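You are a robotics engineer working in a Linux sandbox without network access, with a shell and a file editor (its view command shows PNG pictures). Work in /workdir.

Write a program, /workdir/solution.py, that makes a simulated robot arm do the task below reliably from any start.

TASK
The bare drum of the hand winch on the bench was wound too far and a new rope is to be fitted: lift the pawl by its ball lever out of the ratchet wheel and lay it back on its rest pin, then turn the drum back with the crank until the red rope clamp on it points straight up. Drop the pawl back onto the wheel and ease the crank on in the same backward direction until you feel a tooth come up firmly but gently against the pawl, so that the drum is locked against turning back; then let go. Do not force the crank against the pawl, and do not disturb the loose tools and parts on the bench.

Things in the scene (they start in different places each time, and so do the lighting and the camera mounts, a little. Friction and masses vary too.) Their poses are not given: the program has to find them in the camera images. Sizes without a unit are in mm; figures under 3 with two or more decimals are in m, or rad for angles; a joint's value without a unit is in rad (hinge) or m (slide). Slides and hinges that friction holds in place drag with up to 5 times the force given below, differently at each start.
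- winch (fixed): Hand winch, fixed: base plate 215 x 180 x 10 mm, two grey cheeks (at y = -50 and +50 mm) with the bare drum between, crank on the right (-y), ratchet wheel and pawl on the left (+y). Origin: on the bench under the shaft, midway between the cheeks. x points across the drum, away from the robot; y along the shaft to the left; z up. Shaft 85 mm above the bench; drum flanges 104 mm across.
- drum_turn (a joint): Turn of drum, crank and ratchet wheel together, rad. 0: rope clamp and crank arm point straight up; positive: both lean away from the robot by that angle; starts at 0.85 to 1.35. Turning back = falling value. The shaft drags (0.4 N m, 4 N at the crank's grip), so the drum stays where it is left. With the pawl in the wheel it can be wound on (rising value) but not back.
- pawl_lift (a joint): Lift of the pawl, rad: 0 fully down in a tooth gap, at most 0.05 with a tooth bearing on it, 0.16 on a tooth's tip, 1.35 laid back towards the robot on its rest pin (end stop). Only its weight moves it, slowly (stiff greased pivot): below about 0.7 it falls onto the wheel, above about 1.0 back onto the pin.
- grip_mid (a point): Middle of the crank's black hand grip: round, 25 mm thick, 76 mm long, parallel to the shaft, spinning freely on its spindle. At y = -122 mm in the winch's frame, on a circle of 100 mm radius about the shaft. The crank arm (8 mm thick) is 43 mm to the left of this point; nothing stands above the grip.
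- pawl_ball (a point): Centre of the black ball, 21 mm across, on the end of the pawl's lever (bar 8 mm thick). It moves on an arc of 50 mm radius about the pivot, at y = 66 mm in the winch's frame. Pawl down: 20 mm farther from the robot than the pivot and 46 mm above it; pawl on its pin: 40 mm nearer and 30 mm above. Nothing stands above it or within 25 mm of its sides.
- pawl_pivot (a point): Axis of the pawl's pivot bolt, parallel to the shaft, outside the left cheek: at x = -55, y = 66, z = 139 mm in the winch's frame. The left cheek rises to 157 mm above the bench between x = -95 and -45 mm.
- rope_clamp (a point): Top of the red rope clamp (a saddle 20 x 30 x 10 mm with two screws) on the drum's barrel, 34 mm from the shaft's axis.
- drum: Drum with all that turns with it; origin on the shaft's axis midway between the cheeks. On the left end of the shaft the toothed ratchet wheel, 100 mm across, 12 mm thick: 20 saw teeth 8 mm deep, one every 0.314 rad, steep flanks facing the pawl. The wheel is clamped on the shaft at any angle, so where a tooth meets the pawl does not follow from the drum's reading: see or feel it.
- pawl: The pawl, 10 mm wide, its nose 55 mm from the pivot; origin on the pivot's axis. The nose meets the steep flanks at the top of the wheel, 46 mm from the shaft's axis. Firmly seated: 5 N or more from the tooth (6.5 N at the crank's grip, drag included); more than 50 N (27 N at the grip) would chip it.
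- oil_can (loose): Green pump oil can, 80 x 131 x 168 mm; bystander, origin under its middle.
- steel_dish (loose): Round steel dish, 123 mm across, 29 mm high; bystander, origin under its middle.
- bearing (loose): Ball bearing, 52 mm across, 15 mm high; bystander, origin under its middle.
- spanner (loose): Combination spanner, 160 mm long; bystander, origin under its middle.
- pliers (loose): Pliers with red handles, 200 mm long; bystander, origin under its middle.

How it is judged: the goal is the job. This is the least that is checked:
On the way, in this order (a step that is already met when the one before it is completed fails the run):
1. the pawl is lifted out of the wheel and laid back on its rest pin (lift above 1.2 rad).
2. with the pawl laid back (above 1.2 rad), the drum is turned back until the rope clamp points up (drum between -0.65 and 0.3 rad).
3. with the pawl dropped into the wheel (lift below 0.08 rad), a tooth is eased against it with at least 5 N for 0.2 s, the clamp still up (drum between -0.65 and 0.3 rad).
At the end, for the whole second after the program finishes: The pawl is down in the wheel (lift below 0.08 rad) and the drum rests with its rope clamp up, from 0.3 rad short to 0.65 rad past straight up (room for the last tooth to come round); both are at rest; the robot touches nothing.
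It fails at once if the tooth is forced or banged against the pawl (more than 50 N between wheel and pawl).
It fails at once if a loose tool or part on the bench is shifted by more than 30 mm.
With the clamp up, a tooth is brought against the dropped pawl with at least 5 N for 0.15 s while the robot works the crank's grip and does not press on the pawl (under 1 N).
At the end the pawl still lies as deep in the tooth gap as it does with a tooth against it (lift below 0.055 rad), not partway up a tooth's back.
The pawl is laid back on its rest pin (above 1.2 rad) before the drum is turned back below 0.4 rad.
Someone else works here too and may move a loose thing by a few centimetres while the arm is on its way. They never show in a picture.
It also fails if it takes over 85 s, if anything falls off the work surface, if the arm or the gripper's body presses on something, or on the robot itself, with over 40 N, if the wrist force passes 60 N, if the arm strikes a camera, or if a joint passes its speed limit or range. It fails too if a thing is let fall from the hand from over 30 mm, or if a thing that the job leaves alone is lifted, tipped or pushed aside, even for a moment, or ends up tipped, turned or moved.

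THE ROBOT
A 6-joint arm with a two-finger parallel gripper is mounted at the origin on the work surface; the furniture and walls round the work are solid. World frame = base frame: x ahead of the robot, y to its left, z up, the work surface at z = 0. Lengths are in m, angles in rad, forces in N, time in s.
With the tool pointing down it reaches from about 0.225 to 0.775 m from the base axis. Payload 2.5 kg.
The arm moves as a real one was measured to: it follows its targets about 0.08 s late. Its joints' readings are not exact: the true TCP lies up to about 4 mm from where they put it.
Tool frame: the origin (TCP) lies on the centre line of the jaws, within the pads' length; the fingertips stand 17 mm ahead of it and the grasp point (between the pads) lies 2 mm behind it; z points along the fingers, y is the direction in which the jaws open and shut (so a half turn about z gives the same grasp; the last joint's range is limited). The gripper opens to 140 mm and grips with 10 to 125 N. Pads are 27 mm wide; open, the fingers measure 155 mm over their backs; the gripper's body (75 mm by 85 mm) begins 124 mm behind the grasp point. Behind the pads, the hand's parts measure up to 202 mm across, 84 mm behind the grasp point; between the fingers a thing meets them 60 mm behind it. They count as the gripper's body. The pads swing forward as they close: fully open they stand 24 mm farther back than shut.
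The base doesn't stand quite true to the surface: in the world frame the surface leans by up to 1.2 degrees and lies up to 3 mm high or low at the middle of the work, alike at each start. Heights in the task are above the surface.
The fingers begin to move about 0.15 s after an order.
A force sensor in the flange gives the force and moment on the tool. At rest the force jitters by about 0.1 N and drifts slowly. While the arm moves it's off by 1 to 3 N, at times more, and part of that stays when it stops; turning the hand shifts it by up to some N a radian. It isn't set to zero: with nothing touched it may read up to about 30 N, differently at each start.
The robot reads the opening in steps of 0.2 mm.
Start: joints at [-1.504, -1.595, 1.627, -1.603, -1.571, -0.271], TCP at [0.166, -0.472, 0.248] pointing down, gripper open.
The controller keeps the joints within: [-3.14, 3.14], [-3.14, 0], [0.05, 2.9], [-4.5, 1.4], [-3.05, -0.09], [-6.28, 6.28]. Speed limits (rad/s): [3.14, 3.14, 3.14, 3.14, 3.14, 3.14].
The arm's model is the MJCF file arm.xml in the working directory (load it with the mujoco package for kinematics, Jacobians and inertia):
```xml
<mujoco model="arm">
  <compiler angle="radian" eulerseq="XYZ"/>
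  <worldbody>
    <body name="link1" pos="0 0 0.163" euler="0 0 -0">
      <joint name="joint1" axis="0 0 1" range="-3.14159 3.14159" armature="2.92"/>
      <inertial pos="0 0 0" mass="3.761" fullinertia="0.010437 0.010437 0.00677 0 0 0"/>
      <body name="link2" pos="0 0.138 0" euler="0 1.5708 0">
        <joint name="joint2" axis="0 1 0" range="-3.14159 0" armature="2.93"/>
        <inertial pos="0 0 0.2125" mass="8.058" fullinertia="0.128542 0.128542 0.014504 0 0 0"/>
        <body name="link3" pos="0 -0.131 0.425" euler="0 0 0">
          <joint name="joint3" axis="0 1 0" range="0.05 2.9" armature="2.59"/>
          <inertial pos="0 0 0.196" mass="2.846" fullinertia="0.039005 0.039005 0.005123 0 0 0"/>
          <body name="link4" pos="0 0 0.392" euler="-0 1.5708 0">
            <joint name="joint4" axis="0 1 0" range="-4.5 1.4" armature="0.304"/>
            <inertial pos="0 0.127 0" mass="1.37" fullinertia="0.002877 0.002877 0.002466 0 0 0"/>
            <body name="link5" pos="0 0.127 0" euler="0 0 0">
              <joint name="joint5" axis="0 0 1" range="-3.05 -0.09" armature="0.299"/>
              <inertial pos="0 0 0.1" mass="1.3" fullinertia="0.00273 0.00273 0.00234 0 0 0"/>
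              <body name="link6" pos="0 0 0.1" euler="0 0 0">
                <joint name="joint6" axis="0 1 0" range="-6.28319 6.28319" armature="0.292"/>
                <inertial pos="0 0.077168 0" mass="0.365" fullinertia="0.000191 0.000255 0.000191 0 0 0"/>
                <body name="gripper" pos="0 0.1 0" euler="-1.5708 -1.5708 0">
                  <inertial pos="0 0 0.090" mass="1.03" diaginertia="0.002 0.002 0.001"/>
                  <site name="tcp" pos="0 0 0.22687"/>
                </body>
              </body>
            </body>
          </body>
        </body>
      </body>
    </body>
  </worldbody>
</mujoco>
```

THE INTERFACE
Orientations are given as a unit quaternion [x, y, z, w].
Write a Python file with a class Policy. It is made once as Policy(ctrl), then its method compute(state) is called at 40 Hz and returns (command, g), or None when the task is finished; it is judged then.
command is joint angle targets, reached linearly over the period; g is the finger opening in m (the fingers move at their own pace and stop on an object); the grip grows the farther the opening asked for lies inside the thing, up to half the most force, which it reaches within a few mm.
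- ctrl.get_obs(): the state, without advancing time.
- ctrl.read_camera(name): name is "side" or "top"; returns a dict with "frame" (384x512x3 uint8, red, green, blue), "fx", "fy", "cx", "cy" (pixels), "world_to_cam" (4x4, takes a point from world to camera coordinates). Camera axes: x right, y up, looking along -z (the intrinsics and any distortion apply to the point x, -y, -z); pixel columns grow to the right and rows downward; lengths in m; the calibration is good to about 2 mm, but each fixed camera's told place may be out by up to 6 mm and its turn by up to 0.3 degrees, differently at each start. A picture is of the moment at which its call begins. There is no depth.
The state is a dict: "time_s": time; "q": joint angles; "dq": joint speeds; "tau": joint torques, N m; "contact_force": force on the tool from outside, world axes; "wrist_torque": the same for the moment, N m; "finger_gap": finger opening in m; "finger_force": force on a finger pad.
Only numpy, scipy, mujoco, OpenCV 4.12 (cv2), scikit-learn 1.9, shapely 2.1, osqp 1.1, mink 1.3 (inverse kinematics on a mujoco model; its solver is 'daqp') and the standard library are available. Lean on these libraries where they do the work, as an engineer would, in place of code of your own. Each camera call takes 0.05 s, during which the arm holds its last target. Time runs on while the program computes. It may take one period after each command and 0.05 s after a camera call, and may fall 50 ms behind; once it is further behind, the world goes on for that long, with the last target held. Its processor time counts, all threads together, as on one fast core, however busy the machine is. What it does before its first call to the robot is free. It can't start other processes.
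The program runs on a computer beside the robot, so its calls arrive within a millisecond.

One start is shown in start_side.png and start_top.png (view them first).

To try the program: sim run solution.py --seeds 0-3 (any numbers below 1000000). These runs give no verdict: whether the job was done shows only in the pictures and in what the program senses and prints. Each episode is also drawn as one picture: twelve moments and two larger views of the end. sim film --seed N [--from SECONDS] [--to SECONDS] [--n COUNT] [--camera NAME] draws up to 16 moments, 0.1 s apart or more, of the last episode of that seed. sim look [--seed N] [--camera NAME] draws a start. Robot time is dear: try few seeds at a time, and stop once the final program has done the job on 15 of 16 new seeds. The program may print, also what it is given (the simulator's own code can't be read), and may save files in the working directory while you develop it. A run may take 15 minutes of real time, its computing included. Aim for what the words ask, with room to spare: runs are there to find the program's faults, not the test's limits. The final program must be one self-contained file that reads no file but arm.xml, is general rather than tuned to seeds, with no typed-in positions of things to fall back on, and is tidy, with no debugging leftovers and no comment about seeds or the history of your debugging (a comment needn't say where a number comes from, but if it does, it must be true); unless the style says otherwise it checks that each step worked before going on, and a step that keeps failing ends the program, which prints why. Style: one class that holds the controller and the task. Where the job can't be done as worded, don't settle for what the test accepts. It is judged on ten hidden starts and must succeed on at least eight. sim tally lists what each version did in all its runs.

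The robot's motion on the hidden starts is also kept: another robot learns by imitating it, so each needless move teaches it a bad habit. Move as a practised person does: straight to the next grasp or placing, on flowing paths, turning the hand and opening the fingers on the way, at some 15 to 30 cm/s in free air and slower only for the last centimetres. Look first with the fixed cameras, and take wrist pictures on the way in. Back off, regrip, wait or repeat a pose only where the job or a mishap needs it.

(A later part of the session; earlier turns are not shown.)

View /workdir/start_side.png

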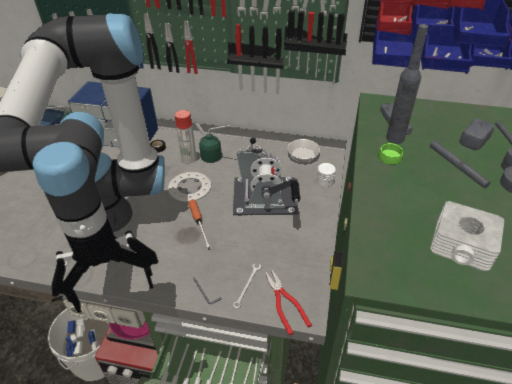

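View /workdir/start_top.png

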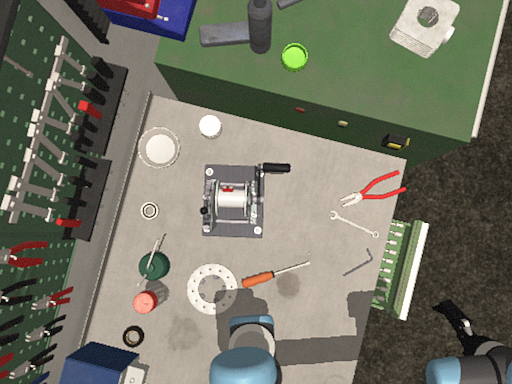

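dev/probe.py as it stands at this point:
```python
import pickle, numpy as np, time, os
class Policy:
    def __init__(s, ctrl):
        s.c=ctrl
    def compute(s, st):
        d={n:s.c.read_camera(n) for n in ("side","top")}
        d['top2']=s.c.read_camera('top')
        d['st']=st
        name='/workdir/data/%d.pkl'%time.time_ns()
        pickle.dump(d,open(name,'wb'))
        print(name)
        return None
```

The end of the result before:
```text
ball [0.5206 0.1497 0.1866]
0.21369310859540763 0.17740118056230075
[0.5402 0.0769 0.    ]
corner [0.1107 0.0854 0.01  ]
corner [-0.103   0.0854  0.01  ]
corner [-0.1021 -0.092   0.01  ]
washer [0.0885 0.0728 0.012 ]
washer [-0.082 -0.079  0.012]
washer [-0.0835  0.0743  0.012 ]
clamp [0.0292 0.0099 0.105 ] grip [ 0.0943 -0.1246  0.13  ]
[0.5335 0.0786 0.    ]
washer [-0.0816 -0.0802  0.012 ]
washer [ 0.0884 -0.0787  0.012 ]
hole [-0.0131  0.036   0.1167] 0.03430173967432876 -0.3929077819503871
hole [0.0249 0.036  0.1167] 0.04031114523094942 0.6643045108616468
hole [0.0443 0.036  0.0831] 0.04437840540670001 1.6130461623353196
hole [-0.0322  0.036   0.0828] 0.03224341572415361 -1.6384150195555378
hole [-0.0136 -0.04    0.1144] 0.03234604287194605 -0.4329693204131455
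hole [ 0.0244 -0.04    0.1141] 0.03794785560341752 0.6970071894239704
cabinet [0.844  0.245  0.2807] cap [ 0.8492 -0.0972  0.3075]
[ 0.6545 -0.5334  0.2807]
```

```bash
cd /workdir; cat > dev/vis.py <<'E'
import numpy as np, cv2, time
from scipy.ndimage import map_coordinates
from scipy.optimize import least_squares
from dev.u import *
np.set_printoptions(precision=4,suppress=True,linewidth=170)
def Rz(a): return np.array([[np.cos(a),-np.sin(a),0],[np.sin(a),np.cos(a),0],[0,0,1]])
def drum(t,r,y): return np.array([r*np.sin(t),y,.085+r*np.cos(t)])
def ball(l): return np.array([-.055+.05*np.sin(.41-l),.066,.139+.05*np.cos(.41-l)])
def samp(c,uv): return map_coordinates(c['grey'],[uv[...,1],uv[...,0]],order=1,mode='nearest')
def coarse(top,side):
    f=top['frame'].astype(int);m=((f[...,0]>1.7*f[...,1:].max(2))&(f[...,0]>80)).astype(np.uint8)
    n,_,st,ce=cv2.connectedComponentsWithStats(m);best=(-1e9,)
    H=[(a,t) for a in np.arange(-1,1,.03) for t in np.arange(.8,1.45,.1)]
    M=np.array([(np.array([drum(t,.1,y) for y in(-.095,-.11,-.122,-.135,-.15)]+[ball(.08)]*2+[drum(0,.024,y) for y in(-.02,0,.02)]+[drum(t,.1,-.13)+[s,0,0] for s in(-.022,.022)])-drum(t-.2,.03,.012))@Rz(a).T for a,t in H])
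    for k in range(1,n):
        p=onz(top,ce[k],.105)
        if not 10<st[k,4]<120 or not .25<np.hypot(*p[:2])<.78: continue
        g=np.log(samp(top,proj(top,p+M))+10);s=g[:,7:].mean(1)-g[:,:7].mean(1);i=s.argmax()
        if s[i]>best[0]:
            a,t=H[i];best=(s[i],np.r_[(p-Rz(a)@drum(t-.2,.03,.012))[:2],0,a,t,.08])
    return best
A=np.linspace(0,2*np.pi,20,endpoint=False);C,S,Z=np.cos(A),np.sin(A),0*A
XY=np.c_[C,S,Z];XZ=np.c_[C,Z,S]
G0=np.array([0,0,.0875,.076,.012,.0115,.038,.036,-.04,.006,.5236,0,0,0,0,.1075,.09])
def parts(p,G,c):
    v=Rz(p[3]).T@(np.linalg.inv(c['world_to_cam'])[:3,3]-p[:3])-ball(p[5]);e=np.linalg.svd(v[None])[2][1:]
    L=[(np.array([[G[0]+a*G[15],G[1]+b*G[16],z] for a in(-1,1) for b in(-1,1) for z in(0,.01)]),1),
       (ball(p[5])+.0105*XY[:,:2]@e,1),
       (np.vstack([drum(p[4],.1,y)+.0125*XZ for y in(-.084,-.16)]),1)]
    L+=[(np.array([G[13]+a*G[2],G[14]+b*G[3],G[4]])+G[5]*XY,-1) for a,b in (((1,1),(-1,-1)) if c['name']=='top' else ((1,-1),(-1,-1)))]
    if c['name']=='side':
        for k in range(6):
            t=p[4]+G[10]+k*np.pi/3
            for y in G[7:9]:
                L.append((drum(t,G[6],y)+G[9]*XZ,1 if np.cos(t)>(.0 if y>0 else .7) else 0))
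    return L
def world(p,G,P):
    W=P@Rz(p[3]).T
    return W+np.cross([G[11],G[12],0],W)+p[:3]
def edges(p,G,c,off,reach):
    L=parts(p,G,c);out=[];base=0;s=np.arange(-reach,reach+.01,.25)
    for ip,(P,pol) in enumerate(L):
        uv=proj(c,world(p,G,P)+off);h=cv2.convexHull(uv.astype(np.float32),returnPoints=False)[:,0]
        h=np.r_[h,h[0]];d=np.diff(uv[h],axis=0);ln=np.linalg.norm(d,axis=1);cum=np.r_[0,np.cumsum(ln)]
        at=np.arange(.5,cum[-1],2 if ip==0 else 1);k=np.searchsorted(cum,at)-1;w=(at-cum[k])/ln[k]
        x=uv[h[k]]+w[:,None]*d[k];n=np.c_[d[k,1],-d[k,0]]/ln[k,None]
        line=x[:,None]+s[None,:,None]*n[:,None]
        g=pol*(samp(c,line+.7*n[:,None])-samp(c,line-.7*n[:,None]));j=g.argmax(1)
        ok=(g.max(1)>10)&(j>0)&(j<len(s)-1)
        out.append(np.c_[h[k]+base,h[k+1]+base,w,x+s[j,None]*n,n,0*w+ip][ok]);base+=len(P)
    return np.vstack(out)
def res(p,G,c,off,E):
    uv=proj(c,world(p,G,np.vstack([P for P,_ in parts(p,G,c)]))+off)
    x=uv[E[:,0].astype(int)]*(1-E[:,2:3])+uv[E[:,1].astype(int)]*E[:,2:3]
    r=((x-E[:,3:5])*E[:,5:7]).sum(1)/.4
    return np.sign(r)*np.sqrt(np.log1p(r*r))
def allres(x,G,cs,Es): return np.r_[res(x,G,cs[0],x[6:9],Es[0]),res(x,G,cs[1],x[9:12],Es[1]),x[6:]/.005,x[2]/.002]
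def cams(i):
    d=load(i)
    for n in('top','side'): d[n]['name']=n;d[n]['grey']=d[n]['frame'].mean(2)
    return d['top'],d['side']
def fit(cs,G):
    sc,p=coarse(*cs);x=np.r_[p,np.zeros(6)]
    for reach in(5,4,3,2,1.5):
        Es=[edges(x,G,c,x[6+3*k:9+3*k],reach) for k,c in enumerate(cs)]
        x=least_squares(allres,x,args=(G,cs,Es),x_scale=[1,1,1,10,10,10]+[1]*6,max_nfev=8).x
    return sc,p,x,Es
def draw(c,x,G,off,E):
    u,v=proj(c,x[:3]+[0,-.02,.07]).astype(int);im=cv2.resize(c['frame'][v-55:v+55,u-55:u+55,::-1],None,fx=4,fy=4,interpolation=cv2.INTER_CUBIC)
    for P,pol in parts(x,G,c):
        if pol: cv2.polylines(im,[cv2.convexHull((((proj(c,world(x,G,P)+off)-[u-55,v-55]+.5)*4-.5)*16).astype(np.int32))],True,(0,255,0),1,cv2.LINE_AA,4)
    return im
if __name__=='__main__':
    G=G0.copy();CS=[cams(i) for i in range(24)]
    for it in range(4):
        F=[fit(cs,G) for cs in CS]
        from scipy.optimize._numdiff import approx_derivative as ad
        X=[f[2].copy() for f in F]
        for inner in range(4):
            H=np.diag(1/np.array([.01]*4+[.001]+[.01]*5+[.05,.02,.02]+[.01]*4)**2);g=H@(G-G0);keep=[]
            for x,f,cs in zip(X,F,CS):
                fn=lambda z:allres(z[:12],z[12:],cs,f[3]);z=np.r_[x,G];r=fn(z);J=ad(fn,z,'2-point');Pi=np.linalg.pinv(J[:,:12]);B=J[:,12:]-J[:,:12]@(Pi@J[:,12:]);H+=B.T@B;g+=B.T@r;keep.append((Pi@r,Pi@J[:,12:]))
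            dG=-np.linalg.solve(H,g);G+=dG
            for x,(a,b) in zip(X,keep): x-=a+b@dG
        print(G)
    print(np.sqrt(np.diag(np.linalg.inv(H))))
    np.save('dev/G.npy',G);ims=[]
    F=[fit(cs,G) for cs in CS]
    for f,cs in zip(F,CS):
        print('%.2f'%f[0],f[2],[len(e) for e in f[3]]);ims+=[draw(c,f[2],G,f[2][6+3*k:9+3*k],f[3][k]) for k,c in enumerate(cs)]
    print(np.mean([f[2] for f in F],0),np.std([f[2] for f in F],0))
    ims=ims[:8]+ims[20:24]
    cv2.imwrite('dev/fit.png',np.vstack([np.hstack(ims[i*4:i*4+4]) for i in range(3)]))
E
time OMP_NUM_THREADS=1 python -m dev.vis
```

View /workdir/dev/fit.png

```text
[-0.0029  0.0005  0.0853  0.0761  0.0101  0.0113  0.0382  0.0375 -0.0424  0.0065  0.5146 -0.0173 -0.0008 -0.0027  0.0005  0.108   0.0905]
[-0.0033  0.001   0.0853  0.0761  0.0099  0.0115  0.0383  0.038  -0.0427  0.0065  0.5221 -0.022  -0.0005 -0.0031  0.001   0.108   0.0905]
[-0.0032  0.0009  0.0853  0.0761  0.0099  0.0114  0.0382  0.0381 -0.0425  0.0065  0.5212 -0.0221 -0.0002 -0.0031  0.001   0.108   0.0905]
[-0.0032  0.001   0.0853  0.0761  0.0099  0.0114  0.0382  0.0381 -0.0425  0.0065  0.5211 -0.0225 -0.0003 -0.0031  0.001   0.1081  0.0905]
[0.0001 0.0001 0.0001 0.0001 0.0001 0.     0.0001 0.0002 0.0002 0.     0.0023 0.0009 0.0008 0.0001 0.0001 0.     0.0001]
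1.68 [ 0.5425  0.0734 -0.0008 -0.2713  1.0588  0.1214  0.003  -0.0025 -0.0017 -0.003   0.0026 -0.0033] [270, 247]
1.82 [ 0.5696  0.0829 -0.0009 -0.0196  0.9844  0.1216 -0.0034  0.0043 -0.0021  0.0034 -0.0044 -0.0036] [266, 243]
1.91 [ 0.5328  0.0047  0.0002 -0.2464  1.1485  0.1635  0.0007 -0.0024 -0.0001 -0.0007  0.0024  0.0013] [271, 266]
1.65 [ 0.5183 -0.0088 -0.0007  0.0498  0.892   0.151  -0.0019 -0.0042  0.002   0.0018  0.0042 -0.0067] [273, 253]
1.74 [ 0.5722  0.0314 -0.0014 -0.2534  1.166   0.0915 -0.0011  0.0008 -0.0085  0.0011 -0.0008 -0.0004] [269, 239]
1.86 [ 0.5652  0.074  -0.001  -0.1307  0.882   0.131   0.0014 -0.0018 -0.0083 -0.0014  0.0017  0.0019] [259, 247]
1.20 [ 0.5512  0.01   -0.0002 -0.0741  1.3406  0.0858 -0.0025 -0.0053  0.0005  0.0025  0.0054 -0.0019] [267, 242]
1.91 [ 0.5535  0.0869 -0.0007 -0.1634  0.9922  0.1228  0.0028 -0.002  -0.0034 -0.0028  0.0019 -0.0012] [270, 235]
1.78 [ 0.517   0.0409 -0.0007 -0.221   0.9756  0.1282 -0.0011  0.0019 -0.0019  0.0011 -0.0018 -0.0024] [262, 237]
2.24 [ 0.5618 -0.0265 -0.0005 -0.1923  1.2441  0.1458  0.0065 -0.0018 -0.0032 -0.0065  0.0018  0.    ] [265, 261]
1.54 [ 0.5762 -0.0057 -0.0003 -0.2127  1.1209  0.0299  0.0012 -0.0033 -0.0037 -0.0012  0.0034  0.0021] [262, 268]
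1.82 [ 0.5151  0.0297 -0.0001 -0.2792  0.9343  0.0602 -0.0042 -0.0019 -0.0037  0.0042  0.0019  0.0029] [259, 240]
2.15 [ 0.5364 -0.0057 -0.0007  0.0952  1.2256  0.1458  0.0034  0.     -0.0034 -0.0034  0.     -0.001 ] [267, 261]
1.35 [ 0.5782 -0.0234  0.0007  0.0283  1.2054  0.1546  0.0038  0.0008  0.0018 -0.0038 -0.0008  0.0028] [267, 267]
1.64 [ 0.5668  0.0148 -0.0013  0.2204  1.1679  0.1468  0.0003  0.0015 -0.0017 -0.0003 -0.0015 -0.0063] [276, 261]
1.13 [ 0.5575  0.0781 -0.001  -0.2726  1.1428  0.0401 -0.0001 -0.0014 -0.0007  0.      0.0014 -0.0053] [268, 243]
1.89 [ 0.5495  0.0161 -0.0006 -0.0897  1.155   0.0535 -0.0023 -0.0018 -0.0019  0.0023  0.0019 -0.0019] [266, 242]
1.30 [ 0.5304  0.0802 -0.0011  0.2955  1.1254  0.0682 -0.0003  0.0027 -0.0034  0.0003 -0.0027 -0.0036] [274, 248]
1.74 [ 0.5763  0.098  -0.0014  0.1333  1.1685  0.156   0.0027 -0.0013 -0.0104 -0.0028  0.0013  0.0019] [263, 238]
1.44 [ 0.542   0.0943 -0.0012 -0.2622  1.005   0.0747  0.0011  0.0017 -0.0046 -0.0011 -0.0018 -0.0031] [258, 236]
1.66 [ 0.5299  0.0207 -0.0009  0.0144  1.0549  0.1576 -0.0016 -0.0032  0.0003  0.0016  0.0031 -0.006 ] [251, 239]
1.29 [ 0.5645  0.0485 -0.0005 -0.2484  1.1735  0.0391  0.005   0.0015  0.0042 -0.005  -0.0015 -0.0075] [263, 261]
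1.88 [ 0.5338 -0.0134  0.0004  0.0895  1.0696  0.1617  0.0011 -0.0013 -0.0014 -0.0011  0.0013  0.0036] [269, 243]
1.84 [ 0.5431  0.0513 -0.0007  0.2934  0.9077  0.0476  0.0036 -0.0022 -0.004  -0.0036  0.0022 -0.0004] [254, 243]
[ 0.5493  0.0355 -0.0006 -0.0715  1.0892  0.1083  0.0008 -0.0009 -0.0025 -0.0008  0.0009 -0.0016] [0.0194 0.0394 0.0005 0.1834 0.1189 0.0449 0.0027 0.0023 0.0033 0.0027 0.0023 0.0032]

real	0m55.127s
user	0m54.811s
sys	0m0.307s
```

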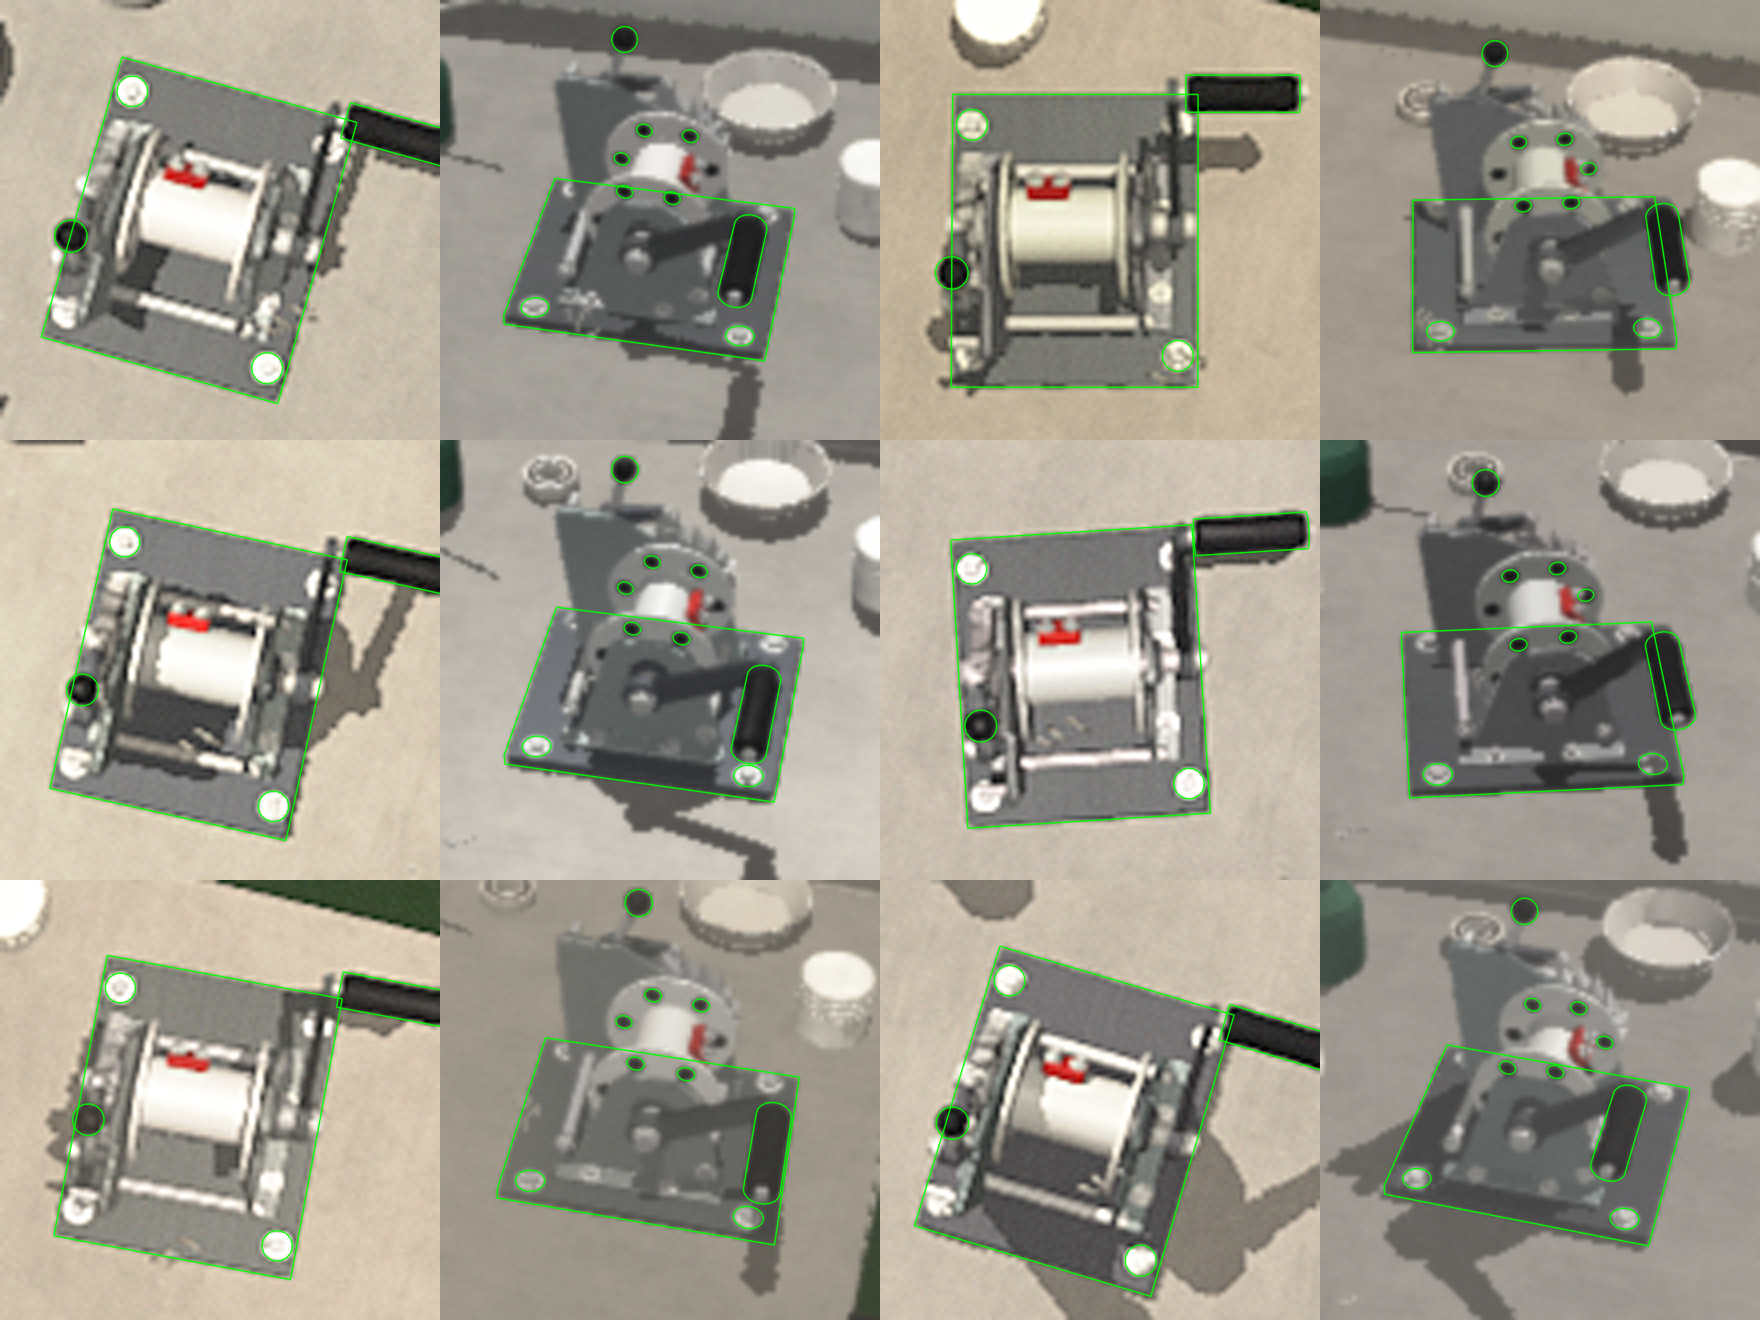

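```bash
cd /workdir; cat > solution.py <<'E'
"""Turn a hand winch back until its rope clamp is up, and lock it on its pawl.

The winch is found by fitting its outlines to both fixed cameras. What error is left
is taken out by touch as the jaws close. Units are m, rad, N and s.
"""
import cv2
import mink
import mujoco
import numpy as np
from scipy.interpolate import BSpline
from scipy.ndimage import map_coordinates, uniform_filter1d
from scipy.optimize import least_squares
from scipy.spatial.transform import Rotation

DT = 0.025
X, Y, Z = np.eye(3)

# The winch in its own frame, from its description.
SHAFT = np.array([0.0, 0.0, 0.085])
PIVOT = np.array([-0.055, 0.066, 0.139])
CRANK_RADIUS, GRIP_Y, GRIP_WIDTH, GRIP_LENGTH = 0.100, -0.122, 0.025, 0.076
LEVER_RADIUS, LEVER_LEAN, BALL_WIDTH = 0.050, 0.41, 0.021
LIFT_ON_TIP, LIFT_ON_PIN = 0.16, 1.35
TOOTH_PITCH = 0.314
PLATE_SIZE = np.array([0.215, 0.180, 0.010])

# Details of the winch measured in camera pictures.
PLATE_CENTRE = np.array([-0.003, 0.0, 0.005])
WASHER_OFFSET, WASHER_RADIUS = np.array([0.085, 0.076, 0.005]), 0.0115
HOLE_CIRCLE, HOLE_RADIUS, FAR_FLANGE_Y, NEAR_FLANGE_Y = 0.038, 0.0065, 0.038, -0.0425
CLAMP_Y = 0.012

# Motion and touch.
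FREE_SPEED, ARRIVAL_SPEED, ACCELERATION = 0.28, 0.06, 0.8
FINGERTIP = 0.017
BALL_DEPTH = 0.008          # fingertips below the ball's centre; any deeper meets the cheek
JAW_CLEARANCE = 0.015       # on each side of the thing to be grasped
BUMP_FORCE = 15.0
SEAT_FORCE = 8.0            # at the grip, on top of the shaft's drag
SEAT_SPEED = 0.012


class StepFailed(Exception):
    """A step of the job did not work."""


def radial(angle):
    """Unit vector that leans away from the robot by `angle` from straight up."""
    return np.array([np.sin(angle), 0.0, np.cos(angle)])


def on_drum(turn, radius, y):
    return SHAFT + radius * radial(turn) + y * Y


def grip_at(turn):
    return on_drum(turn, CRANK_RADIUS, GRIP_Y)


def ball_at(lift):
    return PIVOT + LEVER_RADIUS * radial(LEVER_LEAN - lift)


def ease(u):
    u = np.clip(u, 0.0, 1.0)
    return u * u * (3 - 2 * u)


def sweep(start, end, duration):
    """One value per period, going smoothly from start to end."""
    return start + (end - start) * ease(np.linspace(0, 1, int(duration / DT) + 2)[1:])


def project(view, points):
    p = points @ view["world_to_cam"][:3, :3].T + view["world_to_cam"][:3, 3]
    return np.stack([view["cx"] - view["fx"] * p[..., 0] / p[..., 2],
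                     view["cy"] + view["fy"] * p[..., 1] / p[..., 2]], axis=-1)


def back_project(view, pixel, height):
    ray = view["world_to_cam"][:3, :3].T @ [(pixel[0] - view["cx"]) / view["fx"],
                                            (view["cy"] - pixel[1]) / view["fy"], -1.0]
    return view["eye"] + ray * (height - view["eye"][2]) / ray[2]


def brightness(view, pixels):
    return map_coordinates(view["grey"], [pixels[..., 1], pixels[..., 0]], order=1, mode="nearest")


class Policy:
    def __init__(self, ctrl):
        self.ctrl = ctrl
        model = mujoco.MjModel.from_xml_path("arm.xml")
        self.arm = mink.Configuration(model)
        self.tool_task = mink.FrameTask("tcp", "site", position_cost=1.0, orientation_cost=0.3)
        self.limits = [mink.ConfigurationLimit(model)]
        self.state = ctrl.get_obs()
        self.arm.update(self.state["q"])
        self.opening = self.state["finger_gap"]
        self.force_zero = self.state["contact_force"]
        self.origin = self.axes = None      # the winch's frame in the world
        self.camera_shift = {}              # how far off each camera sees the winch
        self.turn = self.lift = None        # angles of the drum and the pawl
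        self.drag = None                    # the shaft's drag, as felt at the grip
        self.tcp = self.yaw = None          # commanded hand pose in the winch's frame
        self.offset = np.zeros(3)           # where the winch is felt, less where it is seen
        self.steps = self.job()

    def compute(self, state):
        self.state = state
        return next(self.steps, None)

    # ---- The job ----

    def job(self):
        try:
            self.locate_winch()
            yield from self.lay_pawl_back()
            yield from self.turn_clamp_up()
            yield from self.drop_pawl()
            yield from self.seat_tooth()
        except StepFailed as reason:
            print(f"Stopped: {reason}.")
        else:
            print(f"Locked with the clamp at {self.turn:+.2f} rad.")
        if self.tcp is not None:
            yield from self.release()
            yield from self.travel([self.tcp + 0.07 * Z], self.yaw, self.opening, guarded=False)

    def lay_pawl_back(self):
        yield from self.take_ball()
        yield from self.swing_pawl(LIFT_ON_PIN)
        yield from self.release()

    def turn_clamp_up(self):
        yield from self.take_grip()
        drags = []
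        for turn in sweep(self.turn, 0.0, 1.5 * self.turn):
            yield self.crank_to(turn)
            drags.append(self.crank_load())
            if drags[-1] > 35.0:
                raise StepFailed("the drum is blocked")
        self.drag = np.median(drags[len(drags) * 2 // 3:])
        yield from self.release()

    def drop_pawl(self):
        yield from self.take_ball()
        yield from self.swing_pawl(LIFT_ON_TIP)
        yield from self.release()

    def seat_tooth(self):
        yield from self.take_grip()
        last_turn = self.turn - 1.5 * TOOTH_PITCH
        firm_time = 0.0
        while firm_time < 0.5:
            shortfall = (self.drag + SEAT_FORCE - self.crank_load()) / SEAT_FORCE
            firm_time = firm_time + DT if shortfall < 0.25 else 0.0
            speed = SEAT_SPEED * np.clip(shortfall, -1, 1)
            yield self.crank_to(self.turn - speed * DT / CRANK_RADIUS)
            if self.turn < last_turn:
                raise StepFailed("no tooth came up against the pawl")

    # ---- Handling ----

    def take_ball(self):
        point = ball_at(self.lift) + (FINGERTIP - BALL_DEPTH) * Z
        yield from self.take("pawl's ball", point, Y, BALL_WIDTH, squeeze=0.001)

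    def take_grip(self):
        yield from self.take("crank's grip", grip_at(self.turn), X, GRIP_WIDTH, squeeze=0.004)

    def take(self, name, point, jaw_axis, width, squeeze):
        """Arch over the winch, come down round a thing and close the jaws on it."""
        goal = point + self.offset
        yaw = np.arctan2(-jaw_axis[0], jaw_axis[1])
        yaw += np.pi * np.round((self.yaw - yaw) / np.pi + 0.01 * (jaw_axis[0] - jaw_axis[1]))
        arch = [np.append(p[:2], 0.262) for p in (self.tcp, goal)]
        along = 0.06 * (arch[1] - arch[0]) / np.linalg.norm(arch[1] - arch[0])
        yield from self.travel([arch[0], arch[0] + along, arch[1] - along, arch[1], goal], yaw, width + 2 * JAW_CLEARANCE)
        yield from self.close_on(jaw_axis, width, squeeze)
        self.offset += self.tcp - goal

    def close_on(self, jaw_axis, width, squeeze):
        for step in range(70):
            self.opening = max(self.opening - 0.04 * DT, width - squeeze)
            if step <= 6:
                self.tare()
            self.give_way(jaw_axis)
            yield self.command()

    def release(self):
        self.opening = self.state["finger_gap"] + 2 * JAW_CLEARANCE
        for _ in range(16):
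            yield self.command()

    def swing_pawl(self, end):
        for lift in sweep(self.lift, end, 1.2):
            self.tcp += ball_at(lift) - ball_at(self.lift)
            self.lift = lift
            self.give_way(radial(LEVER_LEAN - lift), Y)
            yield self.command()
            if abs(self.force() @ radial(LEVER_LEAN - lift + np.pi / 2)) > 10:
                break

    def crank_to(self, turn):
        self.tcp += grip_at(turn) - grip_at(self.turn)
        self.turn = turn
        self.give_way(radial(turn), Y)
        return self.command()

    def crank_load(self):
        """Force with which the grip resists being turned back."""
        return self.force() @ radial(self.turn + np.pi / 2)

    # ---- Arm control, in the winch's frame ----

    def command(self):
        """Joint targets for the commanded hand pose, fingers pointing down."""
        rotation = self.axes @ Rotation.from_euler("yz", [np.pi, self.yaw]).as_matrix()
        self.tool_task.set_target(mink.SE3.from_rotation_and_translation(
            mink.SO3.from_matrix(rotation), self.origin + self.axes @ self.tcp))
        for _ in range(3):
            velocity = mink.solve_ik(self.arm, [self.tool_task], DT, "daqp", 1e-6, limits=self.limits)
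            self.arm.integrate_inplace(velocity, DT)
        return self.arm.q, self.opening

    def tare(self):
        self.force_zero = self.state["contact_force"]

    def force(self):
        return self.axes.T @ (self.state["contact_force"] - self.force_zero)

    def give_way(self, *directions):
        """Let the hand drift with the force along each of the directions."""
        for direction in directions:
            push = self.force() @ direction
            push -= np.clip(push, -1.5, 1.5)
            self.tcp += direction * np.clip(0.0007 * push, -0.02, 0.02) * DT

    def travel(self, corners, yaw, opening, guarded=True):
        """Follow a smooth curve inside the corners, turning and opening the hand on the way."""
        corners = np.vstack([self.tcp, *corners])
        degree = min(2, len(corners) - 1)
        knots = np.pad(np.linspace(0, 1, len(corners) - degree + 1), degree, mode="edge")
        path = BSpline(knots, corners, degree)(np.linspace(0, 1, 200))
        along = np.append(0, np.cumsum(np.linalg.norm(np.diff(path, axis=0), axis=1)))
        bend = np.linalg.norm(np.gradient(np.gradient(path, along, axis=0), along, axis=0), axis=1)
        limit = np.minimum(FREE_SPEED, np.sqrt(ACCELERATION / (bend + 1e-9)))
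        if guarded:
            limit[along > along[-1] - 0.015] = ARRIVAL_SPEED
        limit[[0, -1]] = 0.0
        speed = np.sqrt((limit ** 2 + 2 * ACCELERATION * abs(along - along[:, None])).min(axis=1))
        times = np.append(0, np.cumsum(2 * np.diff(along) / (speed[1:] + speed[:-1])))
        progress = np.interp(np.arange(-DT, times[-1] + 3 * DT, DT), times, along)
        first_yaw, first_opening = self.yaw, self.opening
        for s in uniform_filter1d(progress, 5, mode="nearest"):
            self.tcp = np.array([np.interp(s, along, column) for column in path.T])
            share = ease((s / along[-1] - 0.1) / 0.75)
            self.yaw = first_yaw + share * (yaw - first_yaw)
            self.opening = first_opening + share * (opening - first_opening)
            yield self.command()
            if s < along[-1] - 0.04:
                self.tare()
            elif guarded and np.linalg.norm(self.force()) > BUMP_FORCE:
                raise StepFailed("the hand ran into something")

    # ---- Vision ----

    def look(self, name):
        view = self.ctrl.read_camera(name)
        return dict(view, name=name, grey=view["frame"].mean(axis=2),
                    eye=np.linalg.inv(view["world_to_cam"])[:3, 3])

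    def locate_winch(self):
        """Fit the winch's pose, its two angles and each camera's error to the pictures.

        The unknowns: origin (3), roll, pitch, yaw, turn, lift, and a shift (3) per camera.
        """
        views = [self.look("top"), self.look("side")]
        fit = np.append(self.spot_winch(views[0]), np.zeros(6))
        for reach in (5, 4, 3, 2, 1.5):
            edges = [self.find_edges(view, self.outlines(fit, view)) for view in views]
            result = least_squares(self.misfit, fit, args=(views, edges), x_scale="jac", max_nfev=4)
            fit = result.x
        self.match = np.sum(abs(result.fun) < 1.0)
        self.origin, self.axes = fit[:3], Rotation.from_euler("xyz", fit[3:6]).as_matrix()
        self.turn, self.lift = fit[6:8]
        self.camera_shift = {"top": fit[8:11], "side": fit[11:14]}
        hand = self.arm.get_transform_frame_to_world("tcp", "site")
        self.tcp = self.axes.T @ (hand.translation() - self.origin)
        jaw_axis = self.axes.T @ hand.rotation().as_matrix() @ Y
        self.yaw = np.arctan2(-jaw_axis[0], jaw_axis[1])

    @staticmethod
    def spot_winch(top):
        """Rough pose: the red patch that has a bright barrel, black grip and black ball round it."""
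        rgb = top["frame"].astype(np.float32)
        red = (rgb[..., 0] > 1.7 * np.maximum(rgb[..., 1], rgb[..., 2])) & (rgb[..., 0] > 70)
        _, _, stats, centres = cv2.connectedComponentsWithStats(red.astype(np.uint8))
        yaws = np.arange(-1.2, 1.2, 0.03)
        spins = Rotation.from_rotvec(np.outer(yaws, Z)).as_matrix()
        best_contrast, best = 0.5, None
        for area, centre in zip(stats[1:, cv2.CC_STAT_AREA], centres[1:]):
            patch = back_project(top, centre, SHAFT[2] + 0.02)
            if not (8 < area < 120 and 0.25 < np.hypot(*patch[:2]) < 0.78):
                continue
            for turn in np.arange(0.8, 1.45, 0.1):
                dark = [grip_at(turn) + y * Y for y in np.linspace(-0.027, 0.027, 5)] + [ball_at(0.08)] * 2
                bright = [on_drum(0.0, 0.024, y) for y in (-0.02, 0.0, 0.02)]
                bright += [grip_at(turn) + x * X for x in (-0.022, 0.022)]
                origins = patch - spins @ on_drum(turn - 0.2, 0.03, CLAMP_Y)
                probes = origins[:, None] + np.array(dark + bright) @ spins.transpose(0, 2, 1)
                level = np.log(brightness(top, project(top, probes)) + 10)
                contrast = level[:, len(dark):].mean(axis=1) - level[:, :len(dark)].mean(axis=1)
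                k = contrast.argmax()
                if contrast[k] > best_contrast:
                    best_contrast, best = contrast[k], [*origins[k, :2], 0, 0, 0, yaws[k], turn, 0.08]
        if best is None:
            raise StepFailed("the winch is not to be seen")
        return best

    @staticmethod
    def outlines(fit, view):
        """Convex parts that a camera sees, as (pixels, +1 if dark or -1 if bright)."""
        axes = Rotation.from_euler("xyz", fit[3:6]).as_matrix()
        from_top = view["name"] == "top"
        origin = fit[:3] + (fit[8:11] if from_top else fit[11:14])
        turn, ball = fit[6], ball_at(fit[7])
        angles = np.linspace(0, 2 * np.pi, 20, endpoint=False)
        ring = np.c_[np.cos(angles), np.sin(angles)]
        flat, upright = ring @ [X, Y], ring @ [X, Z]
        facing = ring @ view["world_to_cam"][:2, :3] @ axes
        box = np.array(list(np.ndindex(2, 2, 2))) - 0.5
        grip_end = grip_at(turn) + GRIP_WIDTH / 2 * upright - GRIP_LENGTH / 2 * Y
        parts = [(PLATE_CENTRE + box * PLATE_SIZE, 1), (ball + BALL_WIDTH / 2 * facing, 1),
                 (np.vstack([grip_end, grip_end + GRIP_LENGTH * Y]), 1)]
        for corner in ([-1, -1, 1], [1, 1 if from_top else -1, 1]):
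            parts.append((PLATE_CENTRE + corner * WASHER_OFFSET + WASHER_RADIUS * flat, -1))
        if not from_top:
            parts += [(on_drum(turn - behind, HOLE_CIRCLE, y) + HOLE_RADIUS * upright, 1)
                      for behind in (np.pi / 6, np.pi / 2) for y in (FAR_FLANGE_Y, NEAR_FLANGE_Y)]
        return [(project(view, origin + points @ axes.T), shade) for points, shade in parts]

    @staticmethod
    def find_edges(view, outlines, reach):
        """Search across the outlines, `reach` pixels each way, for the sharpest edges.

        Returns the weights that make each outline sample out of the parts' points,
        the pixel found for it and the outline's normal there.
        """
        pixels = np.vstack([points for points, _ in outlines])
        steps = np.arange(-reach, reach + 0.01, 0.25)
        found, first = [], 0
        for points, shade in outlines:
            hull = first + cv2.convexHull(points.astype(np.float32), returnPoints=False)[:, 0]
            first += len(points)
            hull = np.append(hull, hull[0])
            sides = np.diff(pixels[hull], axis=0)
            lengths = np.linalg.norm(sides, axis=1)
            along = np.append(0, np.cumsum(lengths))
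            stations = np.arange(0.5, along[-1], 2 if along[-1] > 120 else 1)
            side = np.searchsorted(along, stations) - 1
            share = (stations - along[side]) / lengths[side]
            rows = np.arange(len(side))
            weights = np.zeros((len(side), len(pixels)))
            weights[rows, hull[side]], weights[rows, hull[side + 1]] = 1 - share, share
            normals = sides[side, ::-1] * [1, -1] / lengths[side, None]
            lines = (weights @ pixels)[:, None] + steps[:, None] * normals[:, None]
            span = 0.7 * normals[:, None]
            rise = shade * (brightness(view, lines + span) - brightness(view, lines - span))
            peak = rise.argmax(axis=1)
            clear = (rise.max(axis=1) > 10) & (peak > 0) & (peak < len(steps) - 1)
            found.append((weights[clear], lines[rows, peak][clear], normals[clear]))
        return [np.vstack(column) for column in zip(*found)]

    def misfit(self, fit, views, edges):
        """Outlier-proof edge distances, then the bench's and cameras' errors over their likely size."""
        gaps = []
        for view, (weights, seen, normals) in zip(views, edges):
            pixels = np.vstack([points for points, _ in self.outlines(fit, view)])
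            gaps.append(((weights @ pixels - seen) * normals).sum(axis=1) / 0.4)
        gaps = np.concatenate(gaps)
        return np.r_[np.sign(gaps) * np.sqrt(np.log1p(gaps ** 2)),
                     fit[2] / 0.002, fit[3:5] / 0.012, fit[8:] / 0.004]
E
cat > dev/wrap.py <<'E'

import pickle,time as _t
_P=Policy
class Policy(_P):
    def __init__(s,c):
        super().__init__(c); s._log=[]; s._m=mink.Configuration(s.arm.model); s._views=[]
    def look(s,n):
        v=super().look(n); s._views.append(dict(v,t=s.state['time_s'],grey=None)); return v
    def compute(s,st):
        r=super().compute(st)
        g=s.steps;ph=[]
        while g is not None and getattr(g,'gi_frame',None) is not None: ph.append(g.gi_code.co_name); g=g.gi_yieldfrom
        if s.tcp is not None:
            s._m.update(st['q']);p=s.axes.T@(s._m.get_transform_frame_to_world('tcp','site').translation()-s.origin)
            s._log.append(dict(t=st['time_s'],ph='/'.join(ph[1:]),cmd=s.tcp.copy(),p=p,F=s.force(),raw=s.axes.T@st['contact_force'],M=s.axes.T@st['wrist_torque'],gap=st['finger_gap'],g=s.opening,ff=st['finger_force'],turn=s.turn,lift=s.lift,load=s.crank_load(),dq=st['dq'],off=s.offset.copy()))
        if r is None:
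            n='/workdir/data/%d.pkl'%_t.time_ns();pickle.dump(dict(log=s._log,views=s._views,origin=s.origin,axes=s.axes,drag=s.drag),open(n,'wb'));print(n)
            print('offset',np.round(s.offset*1e3,1),'drag',s.drag,'origin',np.round(s.origin,4),'rpy',np.round(Rotation.from_matrix(s.axes).as_euler('xyz'),3),'turn0 %.2f lift0 %.2f'%(s._log[0]['turn'],s._log[0]['lift']))
        return r
E
cat > dev/run.sh <<'E'
cd /workdir; cat ${2:-solution.py} dev/wrap.py > dev/logged.py; sim run dev/logged.py --seeds $1 --film | tee dev/last.log | grep -v pkl
python - <<'F'
import re,os
for b in re.split(r'(?m)^(?=seed \d+:)',open('dev/last.log').read()):
    m=re.search(r'seed (\d+):.*?(/workdir/data/\d+\.pkl)',b,re.S)
    if m: os.rename(m[2],'data/r%s.pkl'%m[1])
F
E
cat > dev/show.py <<'E'
import pickle,sys,numpy as np
np.set_printoptions(precision=1,suppress=True,floatmode='fixed',sign=' ')
L=pickle.load(open(f'/workdir/data/r{sys.argv[1]}.pkl','rb'))['log']
a,b,k=float(sys.argv[2]),float(sys.argv[3]),int(sys.argv[4])
for l in [l for l in L if a<=l['t']<=b][::k]:
    print('%.2f %-10s'%(l['t'],l['ph'].split('/')[-1][:10]),l['cmd']*1e3,(l['p']-l['cmd'])*1e3,'F',l['F'],'g %.1f %.1f ff %.1f tu %.3f li %.2f ld %.1f'%(l['g']*1e3,l['gap']*1e3,l['ff'],l['turn'],l['lift'],l['load']))
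E
cat > dev/vt.py <<'E'
from dev.u import *
import solution,time
np.set_printoptions(precision=4,suppress=True,linewidth=170)
class C:
    def __init__(s,i): s.d=load(i)
    def get_obs(s): return s.d['st']
    def read_camera(s,n): return s.d[n]
for i in range(24):
    p=solution.Policy(C(i));t=time.process_time();p.locate_winch();t=time.process_time()-t
    print(i,'%.2f'%t,p.origin,p.axes[:2,2],'%.3f %.3f %.3f'%(np.arctan2(p.axes[1,0],p.axes[0,0]),p.turn,p.lift),getattr(p,'match',0),'%.2f'%p.yaw)
E
OMP_NUM_THREADS=1 python -m dev.vt; python -c "import matplotlib"
```

```text
Traceback (most recent call last):
  File "/workdir/dev/vt.py", line 9, in <module>
    p=solution.Policy(C(i));t=time.process_time();p.locate_winch();t=time.process_time()-t
                                                  ~~~~~~~~~~~~~~^^
  File "/workdir/solution.py", line 282, in locate_winch
    edges = [self.find_edges(view, self.outlines(fit, view)) for view in views]
             ~~~~~~~~~~~~~~~^^^^^^^^^^^^^^^^^^^^^^^^^^^^^^^^
TypeError: Policy.find_edges() missing 1 required positional argument: 'reach'
Traceback (most recent call last):
  File "<string>", line 1, in <module>
    import matplotlib
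ModuleNotFoundError: No module named 'matplotlib'
```

```bash
cd /workdir; sed -i 's/self.find_edges(view, self.outlines(fit, view)) for/self.find_edges(view, self.outlines(fit, view), reach) for/' solution.py; ls dev; wc -l solution.py; OMP_NUM_THREADS=1 python -m dev.vt
```

```text
G.npy
fit.png
probe.py
run.sh
show.py
side.png
top.png
u.py
vis.py
vt.py
wrap.py
384 solution.py
0 0.32 [ 0.5423  0.0736 -0.0001] [-0.002   0.0151] -0.271 1.057 0.117 477 2.18
1 0.33 [ 0.5692  0.0829 -0.    ] [-0.0021  0.0128] -0.018 0.984 0.107 465 1.93
2 0.30 [0.5328 0.0049 0.0014] [-0.0061  0.0173] -0.246 1.155 0.142 483 2.15
3 0.17 [ 0.5135 -0.0047 -0.0019] [-0.0499 -0.0108] -0.017 1.427 -0.039 176 1.93
4 0.18 [ 0.5719  0.0315 -0.0007] [-0.002   0.0152] -0.254 1.164 0.086 465 2.16
5 0.18 [ 0.5648  0.0738 -0.0001] [-0.0014  0.0183] -0.130 0.880 0.125 474 2.04
6 0.18 [0.5508 0.0101 0.0008] [0.0004 0.0177] -0.075 1.335 0.081 474 1.98
7 0.17 [0.5532 0.0872 0.0002] [0.0006 0.0104] -0.161 0.979 0.122 452 2.07
8 0.18 [0.5167 0.0412 0.0001] [-0.001   0.0179] -0.221 0.974 0.118 456 2.13
9 0.18 [ 0.5615 -0.026   0.0005] [-0.0004  0.0141] -0.192 1.238 0.143 464 2.10
10 0.21 [ 0.5759 -0.0053  0.0008] [-0.0044  0.0114] -0.212 1.127 0.018 490 2.12
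11 0.20 [0.5149 0.0301 0.0007] [0.0031 0.017 ] -0.279 0.925 0.069 437 2.19
12 0.18 [ 0.5359 -0.0052  0.0002] [-0.      0.0173] 0.095 1.223 0.138 462 1.81
13 0.20 [ 0.5779 -0.0225  0.0017] [0.0023 0.0168] 0.028 1.198 0.162 471 1.88
14 0.30 [ 0.566   0.0145 -0.0006] [0.0014 0.0193] 0.220 1.164 0.146 486 1.69
15 0.33 [ 0.5573  0.0784 -0.0004] [0.0067 0.0127] -0.272 1.115 0.066 469 2.18
16 0.25 [0.5491 0.0163 0.0001] [-0.0017  0.0201] -0.090 1.159 0.039 471 2.00
17 0.19 [ 0.5298  0.0804 -0.0006] [0.0015 0.0186] 0.296 1.122 0.064 481 1.61
18 0.19 [ 0.5756  0.0983 -0.0006] [-0.      0.0109] 0.135 1.163 0.147 464 1.77
19 0.19 [ 0.5418  0.0947 -0.0006] [-0.0026  0.0134] -0.263 1.003 0.071 443 2.17
20 0.18 [ 0.5296  0.0203 -0.0001] [-0.0085  0.0191] 0.014 1.080 0.122 451 1.89
21 0.19 [0.5644 0.0489 0.0002] [0.0008 0.0122] -0.248 1.159 0.045 482 2.16
22 0.21 [ 0.5333 -0.0128  0.0018] [0.0049 0.013 ] 0.091 1.050 0.171 451 1.82
23 0.18 [ 0.5425  0.0517 -0.0002] [-0.0004  0.0224] 0.294 0.907 0.039 446 1.61
```

```bash
cd /workdir; python - <<'E'
s=open('solution.py').read()
s=s.replace("for reach in (5, 4, 3, 2, 1.5):","for reach in (6, 5, 4, 3, 3, 2, 2, 1.5, 1.5):")
s=s.replace('x_scale="jac", max_nfev=4)','max_nfev=2)')
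s=s.replace("""            found.append((weights[clear], lines[rows, peak][clear], normals[clear]))""","""            trust = 1 / np.hypot(1, 4 * steps[peak, None] / reach)
            found.append((weights[clear], lines[rows, peak][clear], (trust * normals)[clear]))""")
s=s.replace("the pixel found for it and the outline's normal there.","the pixel found for it, and the outline's normal, shortened for far-off edges.")
s=s.replace("""        gaps = np.concatenate(gaps)
        return np.r_[np.sign(gaps) * np.sqrt(np.log1p(gaps ** 2)),
                     fit[2] / 0.002, fit[3:5] / 0.012, fit[8:] / 0.004]""","""        return np.hstack([*gaps, fit[2] / 0.002, fit[3:5] / 0.012, fit[8:] / 0.004])""")
s=s.replace("Outlier-proof edge distances, then the bench's and cameras' errors over their likely size.","Distances to the edges and errors of bench and cameras, each over its likely size.")
open('solution.py','w').write(s)
E
cat >> dev/vt.py <<'E'
    c=np.array(p.spot_winch(p.look('top')));print('      coarse err',c[:2]-p.origin[:2],'%.2f %.2f'%(c[5]-np.arctan2(p.axes[1,0],p.axes[0,0]),c[6]-p.turn))
E
OMP_NUM_THREADS=1 python -m dev.vt | paste - -
```

```text
0 0.30 [ 0.5423  0.0735 -0.    ] [-0.0027  0.0156] -0.271 1.058 0.114 515 2.18	      coarse err [0.0029 0.0021] -0.06 0.04
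1 0.21 [ 0.5692  0.0829 -0.    ] [-0.0021  0.0125] -0.018 0.983 0.107 505 1.93	      coarse err [-0.0097  0.0079] -0.07 0.32
2 0.25 [0.5328 0.0048 0.0014] [-0.0055  0.0168] -0.246 1.151 0.145 535 2.15	      coarse err [ 0.0016 -0.002 ] 0.07 -0.05
3 0.29 [ 0.5164 -0.0088 -0.0009] [-0.047   0.0013] 0.009 1.257 -0.018 372 1.90	      coarse err [-0.0089  0.0012] -0.07 0.14
4 0.33 [ 0.572   0.0315 -0.0008] [-0.0016  0.015 ] -0.253 1.161 0.089 509 2.16	      coarse err [0.0005 0.0031] -0.05 -0.16
5 0.25 [ 0.5647  0.0738 -0.0001] [-0.0007  0.0179] -0.130 0.877 0.127 508 2.04	      coarse err [0.0034 0.0017] -0.05 -0.08
6 0.16 [0.5508 0.0101 0.0008] [0.0009 0.0177] -0.075 1.326 0.085 509 1.98	      coarse err [ 0.0068 -0.0035] 0.01 -0.53
7 0.17 [0.5532 0.087  0.0003] [0.0003 0.011 ] -0.161 0.981 0.120 510 2.07	      coarse err [0.0069 0.0003] -0.02 -0.18
8 0.17 [0.5168 0.0411 0.0001] [-0.0001  0.0184] -0.221 0.970 0.125 492 2.13	      coarse err [0.001  0.0047] -0.05 -0.07
9 0.17 [ 0.5615 -0.026   0.0005] [-0.0006  0.0137] -0.192 1.240 0.143 522 2.10	      coarse err [0.008  0.0013] -0.05 -0.14
10 0.17 [ 0.5759 -0.0053  0.0008] [-0.0045  0.0111] -0.212 1.127 0.016 526 2.12	      coarse err [ 0.0006 -0.0001] -0.06 -0.03
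11 0.16 [0.5149 0.03   0.0008] [0.0024 0.0167] -0.280 0.927 0.066 492 2.19	      coarse err [-0.0096  0.0015] 0.01 0.37
12 0.17 [ 0.5359 -0.0051  0.0001] [-0.0002  0.0179] 0.096 1.223 0.138 529 1.81	      coarse err [0.0061 0.0028] -0.04 -0.22
13 0.17 [ 0.5779 -0.0225  0.0016] [0.0022 0.0175] 0.028 1.198 0.161 532 1.88	      coarse err [0.0068 0.0038] -0.03 -0.20
14 0.17 [ 0.566   0.0146 -0.0006] [0.0013 0.0199] 0.220 1.163 0.145 532 1.69	      coarse err [0.0021 0.0054] -0.04 -0.16
15 0.17 [ 0.5573  0.0784 -0.0004] [0.0066 0.0126] -0.272 1.115 0.065 507 2.18	      coarse err [ 0.007  -0.0016] 0.00 -0.31
16 0.17 [0.5491 0.0163 0.0002] [-0.0014  0.0197] -0.090 1.156 0.040 505 2.00	      coarse err [0.0025 0.0015] -0.03 -0.26
17 0.17 [ 0.5298  0.0805 -0.0006] [0.0018 0.0188] 0.296 1.120 0.065 519 1.61	      coarse err [-0.0026  0.0045] -0.06 0.08
18 0.17 [ 0.5756  0.0984 -0.0007] [0.0005 0.0109] 0.134 1.161 0.150 504 1.77	      coarse err [0.0012 0.0017] -0.04 -0.06
19 0.17 [ 0.5418  0.0946 -0.0005] [-0.002   0.0138] -0.262 0.999 0.073 492 2.17	      coarse err [0.0028 0.0036] -0.04 -0.10
20 0.17 [ 0.5295  0.0203 -0.    ] [-0.0081  0.0187] 0.014 1.078 0.123 483 1.89	      coarse err [-0.0016  0.0004] -0.04 -0.08
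21 0.17 [0.5644 0.049  0.0003] [0.0012 0.012 ] -0.248 1.157 0.046 508 2.16	      coarse err [0.007  0.0015] 0.07 -0.06
22 0.18 [ 0.5332 -0.0128  0.0017] [0.0053 0.0133] 0.091 1.049 0.170 511 1.82	      coarse err [0.0004 0.0019] -0.06 0.05
23 0.17 [ 0.5425  0.0516 -0.0002] [-0.0008  0.0223] 0.294 0.909 0.036 489 1.61	      coarse err [-0.0008 -0.0017] 0.01 0.29
```

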